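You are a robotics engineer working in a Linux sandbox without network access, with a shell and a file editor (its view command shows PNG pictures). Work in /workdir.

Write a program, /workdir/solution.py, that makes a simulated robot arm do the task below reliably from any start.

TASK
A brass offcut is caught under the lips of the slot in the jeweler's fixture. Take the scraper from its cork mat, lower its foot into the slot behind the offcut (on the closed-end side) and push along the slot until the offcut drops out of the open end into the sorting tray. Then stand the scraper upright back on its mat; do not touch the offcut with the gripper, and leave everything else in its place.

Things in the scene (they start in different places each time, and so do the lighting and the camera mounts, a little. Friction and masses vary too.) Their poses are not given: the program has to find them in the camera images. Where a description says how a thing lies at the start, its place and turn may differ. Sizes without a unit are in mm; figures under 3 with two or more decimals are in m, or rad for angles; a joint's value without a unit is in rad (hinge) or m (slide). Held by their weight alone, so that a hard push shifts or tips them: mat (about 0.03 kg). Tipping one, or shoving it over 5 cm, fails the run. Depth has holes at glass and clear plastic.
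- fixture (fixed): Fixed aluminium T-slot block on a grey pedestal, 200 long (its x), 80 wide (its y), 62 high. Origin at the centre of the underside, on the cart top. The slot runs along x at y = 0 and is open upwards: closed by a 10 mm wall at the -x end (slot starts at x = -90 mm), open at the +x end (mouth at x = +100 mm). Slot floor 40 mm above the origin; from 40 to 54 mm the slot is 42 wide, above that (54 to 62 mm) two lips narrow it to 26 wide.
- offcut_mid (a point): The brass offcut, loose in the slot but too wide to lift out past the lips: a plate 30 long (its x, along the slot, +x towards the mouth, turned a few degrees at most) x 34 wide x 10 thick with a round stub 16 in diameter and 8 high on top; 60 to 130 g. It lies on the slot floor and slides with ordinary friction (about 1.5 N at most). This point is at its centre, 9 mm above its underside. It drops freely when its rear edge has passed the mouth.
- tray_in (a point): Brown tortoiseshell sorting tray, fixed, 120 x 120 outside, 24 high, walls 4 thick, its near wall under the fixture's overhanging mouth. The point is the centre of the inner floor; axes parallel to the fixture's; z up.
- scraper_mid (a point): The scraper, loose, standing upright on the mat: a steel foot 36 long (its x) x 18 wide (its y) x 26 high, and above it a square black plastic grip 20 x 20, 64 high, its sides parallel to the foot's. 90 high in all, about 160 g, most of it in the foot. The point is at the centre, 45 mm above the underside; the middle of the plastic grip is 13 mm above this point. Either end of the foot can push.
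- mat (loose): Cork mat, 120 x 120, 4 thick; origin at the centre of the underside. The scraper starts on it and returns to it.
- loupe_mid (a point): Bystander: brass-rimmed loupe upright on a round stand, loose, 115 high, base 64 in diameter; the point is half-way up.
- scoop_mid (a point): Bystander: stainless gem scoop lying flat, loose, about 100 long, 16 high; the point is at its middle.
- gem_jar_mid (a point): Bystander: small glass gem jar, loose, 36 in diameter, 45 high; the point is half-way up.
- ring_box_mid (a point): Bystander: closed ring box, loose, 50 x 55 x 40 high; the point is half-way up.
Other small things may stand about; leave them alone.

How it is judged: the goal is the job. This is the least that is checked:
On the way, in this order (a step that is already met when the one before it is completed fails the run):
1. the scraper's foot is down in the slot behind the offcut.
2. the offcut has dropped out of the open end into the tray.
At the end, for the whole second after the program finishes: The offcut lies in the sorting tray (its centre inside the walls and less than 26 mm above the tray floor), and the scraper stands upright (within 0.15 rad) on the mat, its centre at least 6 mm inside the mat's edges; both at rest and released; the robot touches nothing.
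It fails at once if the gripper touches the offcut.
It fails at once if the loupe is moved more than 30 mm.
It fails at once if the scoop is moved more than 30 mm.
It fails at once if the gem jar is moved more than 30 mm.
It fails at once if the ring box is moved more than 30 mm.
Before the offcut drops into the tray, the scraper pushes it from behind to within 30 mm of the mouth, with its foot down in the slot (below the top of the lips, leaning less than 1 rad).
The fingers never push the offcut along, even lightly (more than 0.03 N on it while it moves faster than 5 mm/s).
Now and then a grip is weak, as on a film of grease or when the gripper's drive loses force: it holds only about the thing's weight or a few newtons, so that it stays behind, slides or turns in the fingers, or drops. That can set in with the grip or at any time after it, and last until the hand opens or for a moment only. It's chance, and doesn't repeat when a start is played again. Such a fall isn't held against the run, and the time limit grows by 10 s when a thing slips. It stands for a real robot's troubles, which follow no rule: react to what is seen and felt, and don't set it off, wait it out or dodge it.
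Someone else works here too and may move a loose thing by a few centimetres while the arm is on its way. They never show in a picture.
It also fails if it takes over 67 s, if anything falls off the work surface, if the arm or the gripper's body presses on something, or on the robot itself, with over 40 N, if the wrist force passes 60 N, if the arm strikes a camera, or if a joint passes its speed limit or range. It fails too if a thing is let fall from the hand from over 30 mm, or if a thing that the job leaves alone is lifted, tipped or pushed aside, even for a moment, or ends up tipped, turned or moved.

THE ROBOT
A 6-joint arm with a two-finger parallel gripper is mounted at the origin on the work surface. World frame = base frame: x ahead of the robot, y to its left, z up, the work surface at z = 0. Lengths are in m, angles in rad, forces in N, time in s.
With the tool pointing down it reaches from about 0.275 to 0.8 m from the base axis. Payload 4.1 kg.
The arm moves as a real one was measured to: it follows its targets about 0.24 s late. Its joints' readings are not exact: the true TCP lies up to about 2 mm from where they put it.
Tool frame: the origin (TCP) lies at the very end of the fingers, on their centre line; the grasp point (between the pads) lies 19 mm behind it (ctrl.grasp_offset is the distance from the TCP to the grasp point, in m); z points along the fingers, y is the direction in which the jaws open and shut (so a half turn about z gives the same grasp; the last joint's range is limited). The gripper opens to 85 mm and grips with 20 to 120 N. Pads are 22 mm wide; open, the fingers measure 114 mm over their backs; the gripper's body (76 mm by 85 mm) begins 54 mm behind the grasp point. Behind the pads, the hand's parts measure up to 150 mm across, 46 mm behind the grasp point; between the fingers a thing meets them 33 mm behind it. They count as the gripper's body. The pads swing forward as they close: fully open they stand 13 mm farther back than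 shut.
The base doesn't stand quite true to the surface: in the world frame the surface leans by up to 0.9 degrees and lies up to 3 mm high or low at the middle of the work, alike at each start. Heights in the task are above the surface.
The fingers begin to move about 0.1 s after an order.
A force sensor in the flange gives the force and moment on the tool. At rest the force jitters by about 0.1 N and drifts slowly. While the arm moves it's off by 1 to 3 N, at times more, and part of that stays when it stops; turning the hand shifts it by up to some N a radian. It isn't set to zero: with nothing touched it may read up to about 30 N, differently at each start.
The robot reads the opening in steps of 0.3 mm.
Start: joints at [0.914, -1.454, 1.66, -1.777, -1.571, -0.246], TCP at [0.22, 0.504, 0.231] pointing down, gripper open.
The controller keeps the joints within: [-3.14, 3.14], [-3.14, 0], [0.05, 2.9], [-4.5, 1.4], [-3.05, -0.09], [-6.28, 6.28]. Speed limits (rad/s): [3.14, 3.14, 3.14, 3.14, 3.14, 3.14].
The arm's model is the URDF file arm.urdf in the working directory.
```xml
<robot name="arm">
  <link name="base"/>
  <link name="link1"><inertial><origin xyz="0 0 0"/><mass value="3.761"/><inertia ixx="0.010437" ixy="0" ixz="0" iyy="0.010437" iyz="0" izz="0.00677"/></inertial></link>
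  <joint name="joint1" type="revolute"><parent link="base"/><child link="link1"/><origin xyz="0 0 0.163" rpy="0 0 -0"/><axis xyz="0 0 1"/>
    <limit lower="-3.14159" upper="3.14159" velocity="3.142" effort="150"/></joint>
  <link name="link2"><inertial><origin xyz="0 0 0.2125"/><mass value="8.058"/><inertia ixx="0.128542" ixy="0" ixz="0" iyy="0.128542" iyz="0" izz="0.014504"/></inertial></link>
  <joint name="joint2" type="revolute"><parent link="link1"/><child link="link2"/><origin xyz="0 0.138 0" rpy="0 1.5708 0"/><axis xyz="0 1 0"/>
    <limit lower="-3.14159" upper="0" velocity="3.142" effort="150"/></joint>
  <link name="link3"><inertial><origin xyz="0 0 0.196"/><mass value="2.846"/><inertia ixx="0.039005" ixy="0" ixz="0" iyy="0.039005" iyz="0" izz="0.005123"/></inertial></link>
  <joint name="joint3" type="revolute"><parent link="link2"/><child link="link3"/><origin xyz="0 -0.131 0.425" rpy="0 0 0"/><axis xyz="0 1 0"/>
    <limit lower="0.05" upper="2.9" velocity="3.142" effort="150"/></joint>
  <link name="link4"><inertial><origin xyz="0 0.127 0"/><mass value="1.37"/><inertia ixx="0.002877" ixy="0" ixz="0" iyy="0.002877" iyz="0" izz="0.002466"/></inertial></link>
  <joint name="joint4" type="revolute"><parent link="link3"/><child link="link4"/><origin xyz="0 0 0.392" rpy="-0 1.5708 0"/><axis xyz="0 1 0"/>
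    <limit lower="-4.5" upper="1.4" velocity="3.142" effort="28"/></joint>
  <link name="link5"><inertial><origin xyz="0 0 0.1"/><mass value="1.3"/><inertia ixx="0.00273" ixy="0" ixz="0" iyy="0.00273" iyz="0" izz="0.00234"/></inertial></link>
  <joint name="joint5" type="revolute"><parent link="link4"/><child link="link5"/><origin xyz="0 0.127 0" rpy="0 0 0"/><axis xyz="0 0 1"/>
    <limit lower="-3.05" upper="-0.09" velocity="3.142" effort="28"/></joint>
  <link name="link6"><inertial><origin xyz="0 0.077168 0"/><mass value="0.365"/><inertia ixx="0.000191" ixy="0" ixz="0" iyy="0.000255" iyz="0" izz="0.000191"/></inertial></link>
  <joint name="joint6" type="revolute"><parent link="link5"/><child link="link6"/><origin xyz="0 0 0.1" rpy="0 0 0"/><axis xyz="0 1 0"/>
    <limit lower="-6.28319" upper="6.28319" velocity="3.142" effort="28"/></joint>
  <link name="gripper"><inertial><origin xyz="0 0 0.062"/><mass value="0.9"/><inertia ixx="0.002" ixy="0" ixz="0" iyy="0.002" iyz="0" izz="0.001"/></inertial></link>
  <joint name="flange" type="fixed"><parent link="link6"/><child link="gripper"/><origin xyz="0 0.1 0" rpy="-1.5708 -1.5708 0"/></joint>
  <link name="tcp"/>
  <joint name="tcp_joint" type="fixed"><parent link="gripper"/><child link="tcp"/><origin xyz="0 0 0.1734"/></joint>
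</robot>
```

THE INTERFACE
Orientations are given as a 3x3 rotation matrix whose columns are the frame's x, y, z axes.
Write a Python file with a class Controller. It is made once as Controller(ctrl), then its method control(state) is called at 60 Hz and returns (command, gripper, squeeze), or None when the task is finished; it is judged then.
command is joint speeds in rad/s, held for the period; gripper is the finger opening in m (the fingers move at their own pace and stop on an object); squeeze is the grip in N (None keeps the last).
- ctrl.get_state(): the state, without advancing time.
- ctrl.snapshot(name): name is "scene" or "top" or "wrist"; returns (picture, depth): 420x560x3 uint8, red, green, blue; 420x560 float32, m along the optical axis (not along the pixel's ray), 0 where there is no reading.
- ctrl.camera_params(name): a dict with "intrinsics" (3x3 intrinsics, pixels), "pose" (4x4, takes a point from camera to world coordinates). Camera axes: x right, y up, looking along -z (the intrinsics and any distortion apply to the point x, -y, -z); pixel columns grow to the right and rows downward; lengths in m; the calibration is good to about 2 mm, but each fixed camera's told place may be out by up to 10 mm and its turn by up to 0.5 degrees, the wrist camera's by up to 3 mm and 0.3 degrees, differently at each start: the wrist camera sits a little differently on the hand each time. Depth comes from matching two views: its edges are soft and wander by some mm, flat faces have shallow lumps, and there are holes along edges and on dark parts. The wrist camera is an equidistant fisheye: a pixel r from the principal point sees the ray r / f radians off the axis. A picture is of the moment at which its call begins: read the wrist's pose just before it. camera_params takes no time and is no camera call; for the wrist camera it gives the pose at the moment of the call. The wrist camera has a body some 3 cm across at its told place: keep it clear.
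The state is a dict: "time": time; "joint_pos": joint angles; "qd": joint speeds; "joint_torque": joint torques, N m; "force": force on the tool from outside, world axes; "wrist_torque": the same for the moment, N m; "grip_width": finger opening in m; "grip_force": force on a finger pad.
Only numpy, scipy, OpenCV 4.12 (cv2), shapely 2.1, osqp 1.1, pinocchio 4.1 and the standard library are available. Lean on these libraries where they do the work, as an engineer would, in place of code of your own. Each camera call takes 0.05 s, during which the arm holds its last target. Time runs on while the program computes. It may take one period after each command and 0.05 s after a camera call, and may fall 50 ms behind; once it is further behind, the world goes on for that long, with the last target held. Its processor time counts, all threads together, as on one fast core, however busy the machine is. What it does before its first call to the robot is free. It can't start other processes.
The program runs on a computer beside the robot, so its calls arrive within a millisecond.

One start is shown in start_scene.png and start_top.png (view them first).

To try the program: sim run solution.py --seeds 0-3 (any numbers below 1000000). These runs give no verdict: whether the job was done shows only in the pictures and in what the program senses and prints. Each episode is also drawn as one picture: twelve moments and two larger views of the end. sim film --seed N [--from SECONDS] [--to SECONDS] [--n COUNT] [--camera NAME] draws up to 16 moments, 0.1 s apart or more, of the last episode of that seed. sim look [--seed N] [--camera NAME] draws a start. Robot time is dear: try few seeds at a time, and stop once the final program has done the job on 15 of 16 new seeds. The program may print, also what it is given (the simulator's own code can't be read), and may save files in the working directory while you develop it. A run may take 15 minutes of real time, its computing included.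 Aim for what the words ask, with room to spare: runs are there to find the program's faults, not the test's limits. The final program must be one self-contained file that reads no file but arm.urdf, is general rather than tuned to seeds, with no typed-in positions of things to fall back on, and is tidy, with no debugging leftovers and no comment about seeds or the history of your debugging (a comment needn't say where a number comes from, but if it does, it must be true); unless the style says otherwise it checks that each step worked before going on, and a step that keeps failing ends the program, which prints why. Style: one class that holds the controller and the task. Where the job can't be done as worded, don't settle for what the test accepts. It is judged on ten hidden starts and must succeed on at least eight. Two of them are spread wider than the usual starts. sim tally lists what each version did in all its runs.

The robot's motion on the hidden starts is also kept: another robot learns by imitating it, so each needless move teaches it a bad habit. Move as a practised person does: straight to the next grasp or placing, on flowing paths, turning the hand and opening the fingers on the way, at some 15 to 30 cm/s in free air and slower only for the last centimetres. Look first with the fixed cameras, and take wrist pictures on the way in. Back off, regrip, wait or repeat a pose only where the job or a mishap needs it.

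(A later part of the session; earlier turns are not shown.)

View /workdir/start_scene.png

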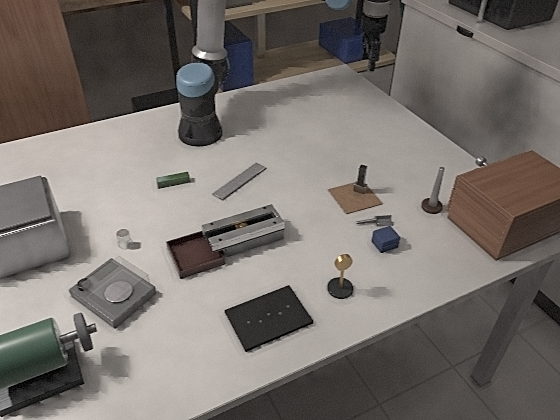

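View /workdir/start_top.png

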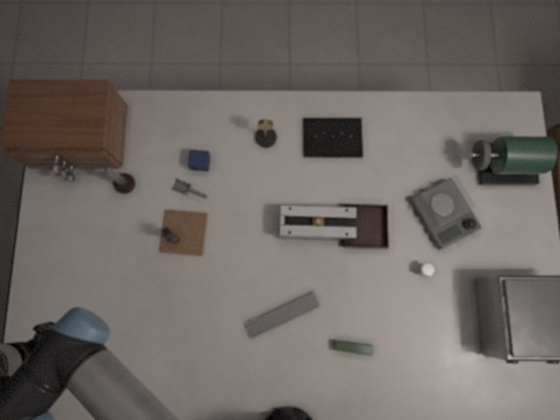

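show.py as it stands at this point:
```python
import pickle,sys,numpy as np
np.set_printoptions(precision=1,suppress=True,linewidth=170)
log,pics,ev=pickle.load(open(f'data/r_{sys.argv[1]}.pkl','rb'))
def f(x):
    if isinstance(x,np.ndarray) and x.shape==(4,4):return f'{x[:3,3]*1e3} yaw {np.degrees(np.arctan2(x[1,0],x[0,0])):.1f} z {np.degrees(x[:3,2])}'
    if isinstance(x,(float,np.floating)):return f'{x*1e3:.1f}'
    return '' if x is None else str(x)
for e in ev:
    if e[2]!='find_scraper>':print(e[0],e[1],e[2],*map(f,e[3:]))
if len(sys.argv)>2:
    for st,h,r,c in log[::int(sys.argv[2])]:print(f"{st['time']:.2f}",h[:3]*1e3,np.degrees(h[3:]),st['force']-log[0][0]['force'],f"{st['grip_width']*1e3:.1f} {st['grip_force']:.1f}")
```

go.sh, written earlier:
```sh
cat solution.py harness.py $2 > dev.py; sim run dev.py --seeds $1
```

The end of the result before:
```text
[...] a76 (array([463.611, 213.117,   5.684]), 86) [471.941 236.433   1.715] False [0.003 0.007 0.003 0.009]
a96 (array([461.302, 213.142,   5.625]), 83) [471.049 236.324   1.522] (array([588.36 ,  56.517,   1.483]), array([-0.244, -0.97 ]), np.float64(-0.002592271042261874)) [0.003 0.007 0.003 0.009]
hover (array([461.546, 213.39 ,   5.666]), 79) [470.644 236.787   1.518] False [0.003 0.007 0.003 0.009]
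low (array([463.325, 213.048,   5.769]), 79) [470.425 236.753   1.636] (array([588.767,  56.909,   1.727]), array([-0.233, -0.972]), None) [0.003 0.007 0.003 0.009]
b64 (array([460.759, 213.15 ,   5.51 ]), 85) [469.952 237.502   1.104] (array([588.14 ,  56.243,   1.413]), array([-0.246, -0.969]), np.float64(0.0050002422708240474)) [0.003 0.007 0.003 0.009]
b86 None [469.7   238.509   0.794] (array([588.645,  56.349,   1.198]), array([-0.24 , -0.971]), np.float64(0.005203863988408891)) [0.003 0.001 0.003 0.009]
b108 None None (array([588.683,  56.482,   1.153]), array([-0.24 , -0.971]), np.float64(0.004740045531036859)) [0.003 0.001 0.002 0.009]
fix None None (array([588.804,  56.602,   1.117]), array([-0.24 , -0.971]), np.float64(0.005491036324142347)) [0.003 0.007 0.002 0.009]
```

```bash
cd /workdir; bash go.sh 0-3
```

```text
seed 0: ran (8.06 s, 0.06 s of it while the program computed)
  peaks (forces smoothed over 0.04 s; joint_speed as a share of its limit): {'wrist_N': 32.13, 'joint_speed': 0.39}
  printed:
    5.8 s: the push is blocked
    id 67192 max gaps [0.0667 0.0667 0.125 ] cpu [0.0288 0.043  0.0621]
seed 1: ran (8.81 s, 0.06 s of it while the program computed)
  peaks (forces smoothed over 0.04 s; joint_speed as a share of its limit): {'wrist_N': 14.01, 'joint_speed': 0.67}
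  printed:
    6.5 s: the push is blocked
    id 791ce max gaps [0.0667 0.0667 0.125 ] cpu [0.0269 0.0479 0.0592]
seed 2: ran (8.63 s, 0.05 s of it while the program computed)
  peaks (forces smoothed over 0.04 s; joint_speed as a share of its limit): {'wrist_N': 17.69, 'joint_speed': 0.21}
  printed:
    6.3 s: the push is blocked
    id 1f8ae max gaps [0.0667 0.0667 0.1166] cpu [0.0236 0.025  0.0553]
seed 3: ran (8.98 s, 0.05 s of it while the program computed)
  peaks (forces smoothed over 0.04 s; joint_speed as a share of its limit): {'wrist_N': 13.79, 'joint_speed': 0.37}
  printed:
    6.7 s: the push is blocked
    id 246d3 max gaps [0.0667 0.0667 0.1166] cpu [0.0223 0.0357 0.0509]
seed 0 drawn, picture: /workdir/pics/film_20_0.png
seed 1 drawn, picture: /workdir/pics/film_20_1.png
seed 2 drawn, picture: /workdir/pics/film_20_2.png
seed 3 drawn, picture: /workdir/pics/film_20_3.png
4 run
```

```bash
cd /workdir; python3 show.py 67192 4;python3 show.py 246d3 | grep -v mat
```

View /workdir/pics/film_20_0.png

```text
0.07 0 find_mat [406.7 342.7   5.7] yaw 82.4 z [ 0.6  0.  57.3] 
0.07 0 reach_standing>
0.33 1 find_scraper< [425.8 327.1   9.9] yaw -30.3 z [ 0.6 -0.1 57.3]
0.33 1 find_mat [397.6 345.4   6.9] yaw 83.0 z [ 0.6 -0.1 57.3] 
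0.57 2 find_scraper< [425.5 326.3   9.7] yaw 147.8 z [ 0.6 -0.1 57.3]
0.57 2 find_mat [397.3 344.4   6.8] yaw 82.4 z [ 0.6 -0.1 57.3] 
0.82 3 find_scraper< [424.4 326.    9.7] yaw 146.0 z [ 0.6 -0.1 57.3]
0.82 3 find_mat [398.  343.6   6.9] yaw 82.5 z [ 0.6 -0.1 57.3] 
1.07 4 find_scraper< [425.2 325.5   9.6] yaw -31.5 z [ 0.6 -0.  57.3]
1.07 4 find_mat [398.9 344.    6.8] yaw 172.9 z [ 0.6 -0.  57.3] 
1.32 5 find_scraper< [425.4 324.8   9.4] yaw -31.6 z [ 0.6 -0.  57.3]
1.32 5 find_mat [399.  342.9   6.6] yaw 82.8 z [ 0.6 -0.  57.3] 
1.57 6 find_scraper< [425.8 324.1   9.5] yaw -31.1 z [ 0.6 -0.  57.3]
1.82 7 find_scraper< [425.  324.3   9.4] yaw -31.4 z [ 0.6 -0.  57.3]
2.14 7 reach_standing< 
2.14 7 grip>
2.52 8 find_held [ 0.1 -0.1 47.6] yaw 90.0 z [  0.3  -0.  -57.3] 
2.52 8 grip< 
2.52 8 enter_slot>
2.52 8 carry>
2.77 9 find_held [ 0.   1.1 47.5] yaw 90.0 z [  0.3  -0.  -57.3] 
3.02 10 find_held [ 0.2 -0.4 47.6] yaw 90.0 z [  0.1   0.  -57.3] 
3.02 10 refine_fixture False [470.7  66.5   5.1] yaw -105.4 z [ 0.6  0.  57.3]
3.27 11 find_held [ 0.2  0.2 47.6] yaw 90.0 z [  0.1   0.  -57.3] 
3.27 11 refine_fixture False [470.7  66.5   5.1] yaw -105.4 z [ 0.6  0.  57.3]
3.52 12 find_held [ 0.1  0.  47.6] yaw 90.0 z [  0.2   0.  -57.3] 
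3.52 12 refine_fixture True [465.2  65.5   5.2] yaw -106.4 z [ 0.5 -0.1 57.3]
3.52 12 find_offcut 17.1 
3.77 13 find_held [ 0.   0.7 47.6] yaw 90.0 z [  0.4  -0.  -57.3] 
3.77 13 refine_fixture True [465.6  63.3   5.4] yaw -106.1 z [ 0.4 -0.1 57.3]
3.77 13 find_offcut 18.7 
3.79 13 carry< 
3.96 14 find_held [ 0.3  0.2 47.5] yaw 90.0 z [  0.1   0.  -57.3] 
3.96 14 refine_fixture True [465.5  62.6   5.6] yaw -106.3 z [ 0.4 -0.1 57.3]
3.96 14 find_offcut 18.5 
4.67 14 enter_slot< 
4.67 14 push>
4.74 15 find_held [ 0.5  1.1 47.5] yaw 90.0 z [ -0.1   0.  -57.3] 
4.99 16 find_held [ 0.5  1.3 47.6] yaw 90.0 z [ -0.    0.  -57.3] 
5.24 17 find_held [ 0.3  0.4 47.6] yaw 90.0 z [  0.1   0.  -57.3] 
5.49 18 find_held [ 0.2  0.4 47.5] yaw 90.0 z [  0.1   0.  -57.3] 
5.74 19 find_held [ 0.2  0.3 47.5] yaw 90.0 z [  0.1   0.  -57.3] 
0.00 [219.6 504.2 231.3] [66.5  0. ] [0. 0. 0.] 85.4 0.0
0.17 [219.6 504.2 231.3] [66.5 -0. ] [0.  0.1 0.1] 76.7 0.0
0.24 [219.8 504.1 231.2] [66.5 -0. ] [-0.5  0.1 -0. ] 67.4 0.0
0.36 [222.6 501.8 229.9] [66.5 -0. ] [-0.6 -0.   0.1] 51.0 0.0
0.42 [225.9 499.  228.4] [66.5 -0. ] [-1.3  0.5  0.3] 49.9 0.0
0.49 [231.1 494.8 226. ] [66.5 -0. ] [-0.9  1.1 -0. ] 49.9 0.0
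0.61 [245.  483.4 219.5] [66.3 -0. ] [-0.2  0.1  0.3] 49.9 0.0
0.68 [255.  475.2 214.8] [66.2 -0. ] [-2.1  1.2  0. ] 49.9 0.0
0.74 [266.8 465.4 209.2] [66. -0.] [-1.7  0.4 -0.3] 49.9 0.0
0.86 [291.  445.4 197.5] [65.3 -0. ] [ 1.  -1.8 -0.5] 49.9 0.0
0.93 [305.4 433.2 190.5] [64.8 -0. ] [-0.1  0.2 -0.9] 49.9 0.0
0.99 [320.5 420.5 183.1] [64.1 -0. ] [ 0.4  0.8 -0.6] 49.9 0.0
1.11 [347.  397.6 169.9] [62.8  0. ] [ 1.3  0.1 -1.3] 49.9 0.0
1.18 [361.  385.3 162.9] [61.9  0. ] [ 0.8 -0.7 -0.3] 49.9 0.0
1.24 [374.1 373.5 156.2] [61.  0.] [-0.   0.5 -0.3] 49.9 0.0
1.36 [394.3 355.2 145.9] [59.6  0. ] [ 1.2  0.5 -1.2] 49.9 0.0
1.43 [403.5 346.8 141.2] [59.1  0. ] [ 1.5 -0.1 -1. ] 49.9 0.0
1.49 [411.  339.7 137. ] [58.8  0. ] [ 1.6 -0.3 -0.3] 49.9 0.0
1.61 [420.3 330.9 128.4] [58.5 -0. ] [ 1.7  0.3 -0.2] 49.9 0.0
1.68 [423.4 327.9 122.3] [58.4 -0. ] [ 0.9 -0.2  0.3] 49.9 0.0
1.74 [425.2 326.1 114.5] [58.5 -0. ] [2.1 0.  0.4] 49.9 0.0
1.86 [426.4 324.7  98.1] [58.7 -0. ] [ 1.3 -0.9 -0.6] 49.9 0.0
1.93 [426.6 324.4  88.5] [58.8 -0. ] [ 2.3  0.2 -0.6] 49.9 0.0
1.99 [426.5 324.4  79.3] [58.8  0. ] [ 1.4  0.4 -0.6] 49.9 0.0
2.06 [426.1 324.4  71.2] [58.7  0. ] [ 1.  -0.1 -0.8] 49.9 0.0
2.12 [425.8 324.3  64.8] [58.6  0. ] [ 0.2 -0.  -1.4] 49.9 0.0
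2.19 [425.6 324.3  60.5] [58.6  0. ] [ 0.8 -0.2 -0.8] 49.9 0.0
2.26 [425.5 324.3  58.1] [58.6  0. ] [ 0.6  0.1 -0.6] 48.5 0.0
2.33 [425.5 324.3  57. ] [58.6  0. ] [ 0.6 -0.  -0.5] 39.2 0.0
2.39 [425.5 324.3  56.6] [58.6  0. ] [ 0.7 -0.1 -1. ] 29.3 0.0
2.46 [425.5 324.3  56.5] [58.6  0. ] [ 1.2 -1.   6. ] 19.5 36.9
2.58 [425.5 324.3  56.6] [58.6 -0. ] [ 0.2 -0.7  2.1] 19.5 41.5
2.64 [425.5 324.3  56.7] [58.6  0. ] [ 1.   0.1 -2.1] 19.5 41.0
2.71 [425.3 324.2  57.8] [58.6  0. ] [ 0.6 -0.1 -3.2] 19.5 41.0
2.83 [425.3 324.2  66.8] [58.6  0.1] [ 0.9 -0.1 -1.7] 19.5 41.0
2.89 [425.5 324.2  75.9] [58.6  0.1] [ 1.  -0.7 -2.6] 19.5 41.0
2.96 [425.9 323.8  87.6] [58.4  0.1] [ 0.8  0.5 -1.9] 19.5 41.0
3.08 [427.7 319.1 110.3] [56.6  0. ] [ 1.6  0.7 -0.8] 19.5 41.0
3.14 [429.4 313.1 121.4] [54.6 -0. ] [ 1.1  0.1 -0.9] 19.5 41.0
3.21 [431.9 303.9 129.7] [51.4 -0. ] [ 1.4 -0.  -1.1] 19.5 41.0
3.33 [438.5 280.  136.7] [43.2 -0. ] [ 4.3 -2.4 -1.6] 19.5 41.0
3.39 [443.  263.7 137.8] [37.6 -0. ] [ 2.6 -1.  -1.2] 19.5 41.0
3.46 [448.3 244.9 138.2] [31.1 -0. ] [ 4.4 -1.  -1. ] 19.5 41.0
3.58 [458.3 209.3 138.4] [18.8  0. ] [ 6.4 -5.1 -2.2] 19.5 41.0
3.64 [463.6 189.6 138.4] [12.  0.] [ 5.8 -5.  -3.4] 19.5 41.0
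3.71 [468.2 170.3 138.4] [5.5 0. ] [ 7.2 -6.9 -1.8] 19.5 41.0
3.83 [473.5 138.3 138.4] [-4.3  0. ] [ 8.1 -8.5 -1.7] 19.5 41.0
3.89 [474.7 122.8 138.4] [-8.7  0. ] [ 7.9 -8.5 -2.4] 19.5 41.0
4.01 [474.6 101.8 138.3] [-13.6   0. ] [ 7.5 -9.  -2. ] 19.5 41.0
4.08 [474.1  94.5 138.3] [-15.   0.] [  7.3 -10.2  -1.3] 19.5 41.0
4.14 [473.7  90.7 137.8] [-15.8   0. ] [  7.1 -10.4  -1.6] 19.5 41.0
4.21 [473.4  89.2 136.1] [-16.1   0. ] [ 7.6 -9.3 -1.4] 19.5 41.0
4.28 [473.4  88.7 133.1] [-16.2  -0. ] [ 7.7 -9.4 -1. ] 19.5 41.0
4.34 [473.3  88.5 128.6] [-16.3  -0. ] [ 6.5 -9.6 -2.1] 19.5 41.0
4.41 [473.3  88.4 123.1] [-16.3   0. ] [ 6.8 -8.7 -1.7] 19.5 41.0
4.47 [473.3  88.4 117. ] [-16.3   0. ] [ 7.7 -8.8 -1.7] 19.5 41.0
4.54 [473.3  88.4 111. ] [-16.3   0. ] [ 7.3 -8.9 -1.7] 19.5 41.0
4.61 [473.2  88.4 105.7] [-16.3   0. ] [ 6.6 -9.  -1.9] 19.5 41.0
4.67 [473.1  88.4 101.7] [-16.3   0. ] [ 6.9 -9.2 -2.5] 19.5 41.0
4.79 [473.   88.3  98.1] [-16.3   0. ] [ 6.9 -9.6 -2.2] 19.5 41.0
4.86 [472.9  88.1  97.6] [-16.3   0. ] [ 7.1 -9.4 -2.3] 19.5 41.0
4.92 [472.7  87.3  98. ] [-16.3   0. ] [ 7.3 -8.9 -2.2] 19.5 41.0
5.04 [471.7  83.6  99.9] [-16.3   0. ] [ 7.3 -9.8 -1.7] 19.5 41.0
5.11 [470.7  80.1 101.1] [-16.3   0. ] [ 6.5 -9.1 -1.9] 19.5 41.0
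5.17 [469.3  75.4 102.3] [-16.3   0. ] [ 6.7 -9.  -1.6] 19.5 41.0
5.29 [466.2  64.2 103.8] [-16.3   0. ] [ 7.4 -9.6 -1.8] 19.5 41.0
5.36 [464.1  56.7 104.3] [-16.3   0. ] [ 7.3 -8.5 -0.9] 19.5 41.0
5.42 [461.7  48.5 104.4] [-16.3   0. ] [ 7.1 -9.3 -1.9] 19.5 41.0
5.54 [457.2  32.9 103.8] [-16.3   0. ] [ 7.3 -9.7 -1.8] 19.5 41.0
5.61 [454.7  24.3 103.2] [-16.3   0. ] [ 7.2 -8.5 -1.3] 19.5 41.0
5.67 [452.4  15.9 102.5] [-16.3  -0. ] [ 8.5 -7.5  9.4] 19.5 42.3
5.79 [449.7   2.7 102.2] [-16.3  -0.3] [ 7.6 -2.9 30.9] 19.5 45.2
5.86 [449.   -1.3 102.3] [-16.3  -0.4] [ 6.8 -2.8 30.8] 19.5 45.7
5.92 [449.2  -0.7 102.4] [-16.4  -0.4] [  6.9 -12.   18.8] 19.5 43.6
5.99 [449.6   1.  102.5] [-16.3  -0.3] [  7.3 -10.9  12.7] 19.5 42.9
6.06 [450.    2.7 102.5] [-16.3  -0.3] [  7.2 -10.7   8.9] 19.5 42.5
6.12 [450.2   4.  102.5] [-16.3  -0.3] [  7.1 -10.3   5.9] 19.5 42.1
6.19 [450.4   4.8 102.5] [-16.3  -0.3] [  7.3 -10.5   4. ] 19.5 41.9
6.26 [450.5   5.3 102.5] [-16.3  -0.2] [  7.4 -10.3   2.8] 19.5 41.7
6.33 [450.5   5.7 102.5] [-16.3  -0.2] [  7.4 -10.3   1.6] 19.5 41.5
6.39 [450.4   5.9 102.3] [-16.3  -0.2] [ 7.6 -9.7 -1.9] 19.5 41.0
6.46 [450.3   6.1 102.2] [-16.3  -0.2] [ 7.5 -9.5 -2. ] 19.5 41.0
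6.53 [450.3   6.1 102.2] [-16.3  -0.2] [ 7.4 -9.4 -2.1] 19.5 41.0
6.59 [450.3   6.2 102.2] [-16.3  -0.2] [ 7.5 -9.2 -1.9] 19.5 41.0
6.66 [450.4   6.2 102.2] [-16.3  -0.2] [ 7.4 -9.2 -1.6] 19.5 41.0
6.72 [450.4   6.2 102.2] [-16.3  -0.2] [ 7.8 -9.5 -1.6] 19.5 41.0
0.07 0 reach_standing>
0.33 1 find_scraper< 
0.58 2 find_scraper< 
0.83 3 find_scraper< [535.9 245.4   6.1] yaw 5.3 z [ 0.5 -0.  57.3]
1.08 4 find_scraper< [535.  245.    7.5] yaw 2.2 z [ 0.5  0.  57.3]
1.33 5 find_scraper< [535.1 244.7   7.1] yaw 3.9 z [ 0.5  0.1 57.3]
1.58 6 find_scraper< [535.4 244.    7.5] yaw 3.1 z [ 0.5  0.1 57.3]
1.83 7 find_scraper< [535.7 243.5   7.7] yaw 0.8 z [ 0.5  0.2 57.3]
2.08 8 find_scraper< [535.5 243.5   7.7] yaw 2.4 z [ 0.5  0.2 57.3]
2.33 9 find_scraper< [535.5 243.1   7.6] yaw -0.6 z [ 0.5  0.2 57.3]
2.58 10 find_scraper< [535.5 243.3   7.5] yaw -0.0 z [ 0.5  0.2 57.3]
2.88 10 reach_standing< 
2.88 10 grip>
3.27 11 find_held [-0.1 -0.1 47. ] yaw 90.0 z [  0.7  -0.  -57.3] 
3.27 11 grip< 
3.27 11 enter_slot>
3.27 11 carry>
3.52 12 find_held [-0.1  0.6 47. ] yaw 90.0 z [  0.6   0.  -57.3] 
3.77 13 find_held [-0.2  0.8 47. ] yaw 90.0 z [  0.6   0.  -57.3] 
3.77 13 refine_fixture False [568.  -90.7  12.2] yaw -86.7 z [ 0.6  0.5 57.3]
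4.02 14 find_held [ 0.2  0.4 46.9] yaw 90.0 z [  0.4  -0.  -57.3] 
4.02 14 refine_fixture False [568.  -90.7  12.2] yaw -86.7 z [ 0.6  0.5 57.3]
4.27 15 find_held [-0.   1.1 47. ] yaw 90.0 z [  0.4   0.  -57.3] 
4.27 15 refine_fixture False [568.  -90.7  12.2] yaw -86.7 z [ 0.6  0.5 57.3]
4.52 16 find_held [ 0.1  0.5 46.9] yaw 90.0 z [  0.4   0.  -57.3] 
4.52 16 refine_fixture False [568.  -90.7  12.2] yaw -86.7 z [ 0.6  0.5 57.3]
4.77 17 find_held [ 0.2  0.7 47. ] yaw 90.0 z [  0.4   0.  -57.3] 
4.77 17 refine_fixture True [569.3 -83.9   3.8] yaw -87.1 z [ 0.5  0.1 57.3]
4.77 17 find_offcut 30.0 
5.02 18 find_held [-0.  -0.8 47. ] yaw 90.0 z [  0.5   0.  -57.3] 
5.02 18 refine_fixture True [569.1 -85.1   3.9] yaw -86.7 z [ 0.4  0.1 57.3]
5.02 18 find_offcut 29.2 
5.03 18 carry< 
5.13 19 find_held [-0.1  0.4 47.1] yaw 90.0 z [  0.6   0.  -57.3] 
5.13 19 refine_fixture True [568.9 -85.6   3.9] yaw -86.8 z [ 0.4  0.1 57.3]
5.13 19 find_offcut 29.5 
5.83 19 enter_slot< 
5.83 19 push>
5.9 20 find_held [ 0.1  0.3 46.9] yaw 90.0 z [  0.4   0.  -57.3] 
6.15 21 find_held [ 0.   0.3 47.1] yaw 90.0 z [  0.4  -0.  -57.3] 
6.4 22 find_held [ 0.5  0.3 47. ] yaw 90.0 z [ -0.   -0.  -57.3] 
6.65 23 find_held [-0.  0. 47.] yaw 90.0 z [  0.5   0.  -57.3]
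```

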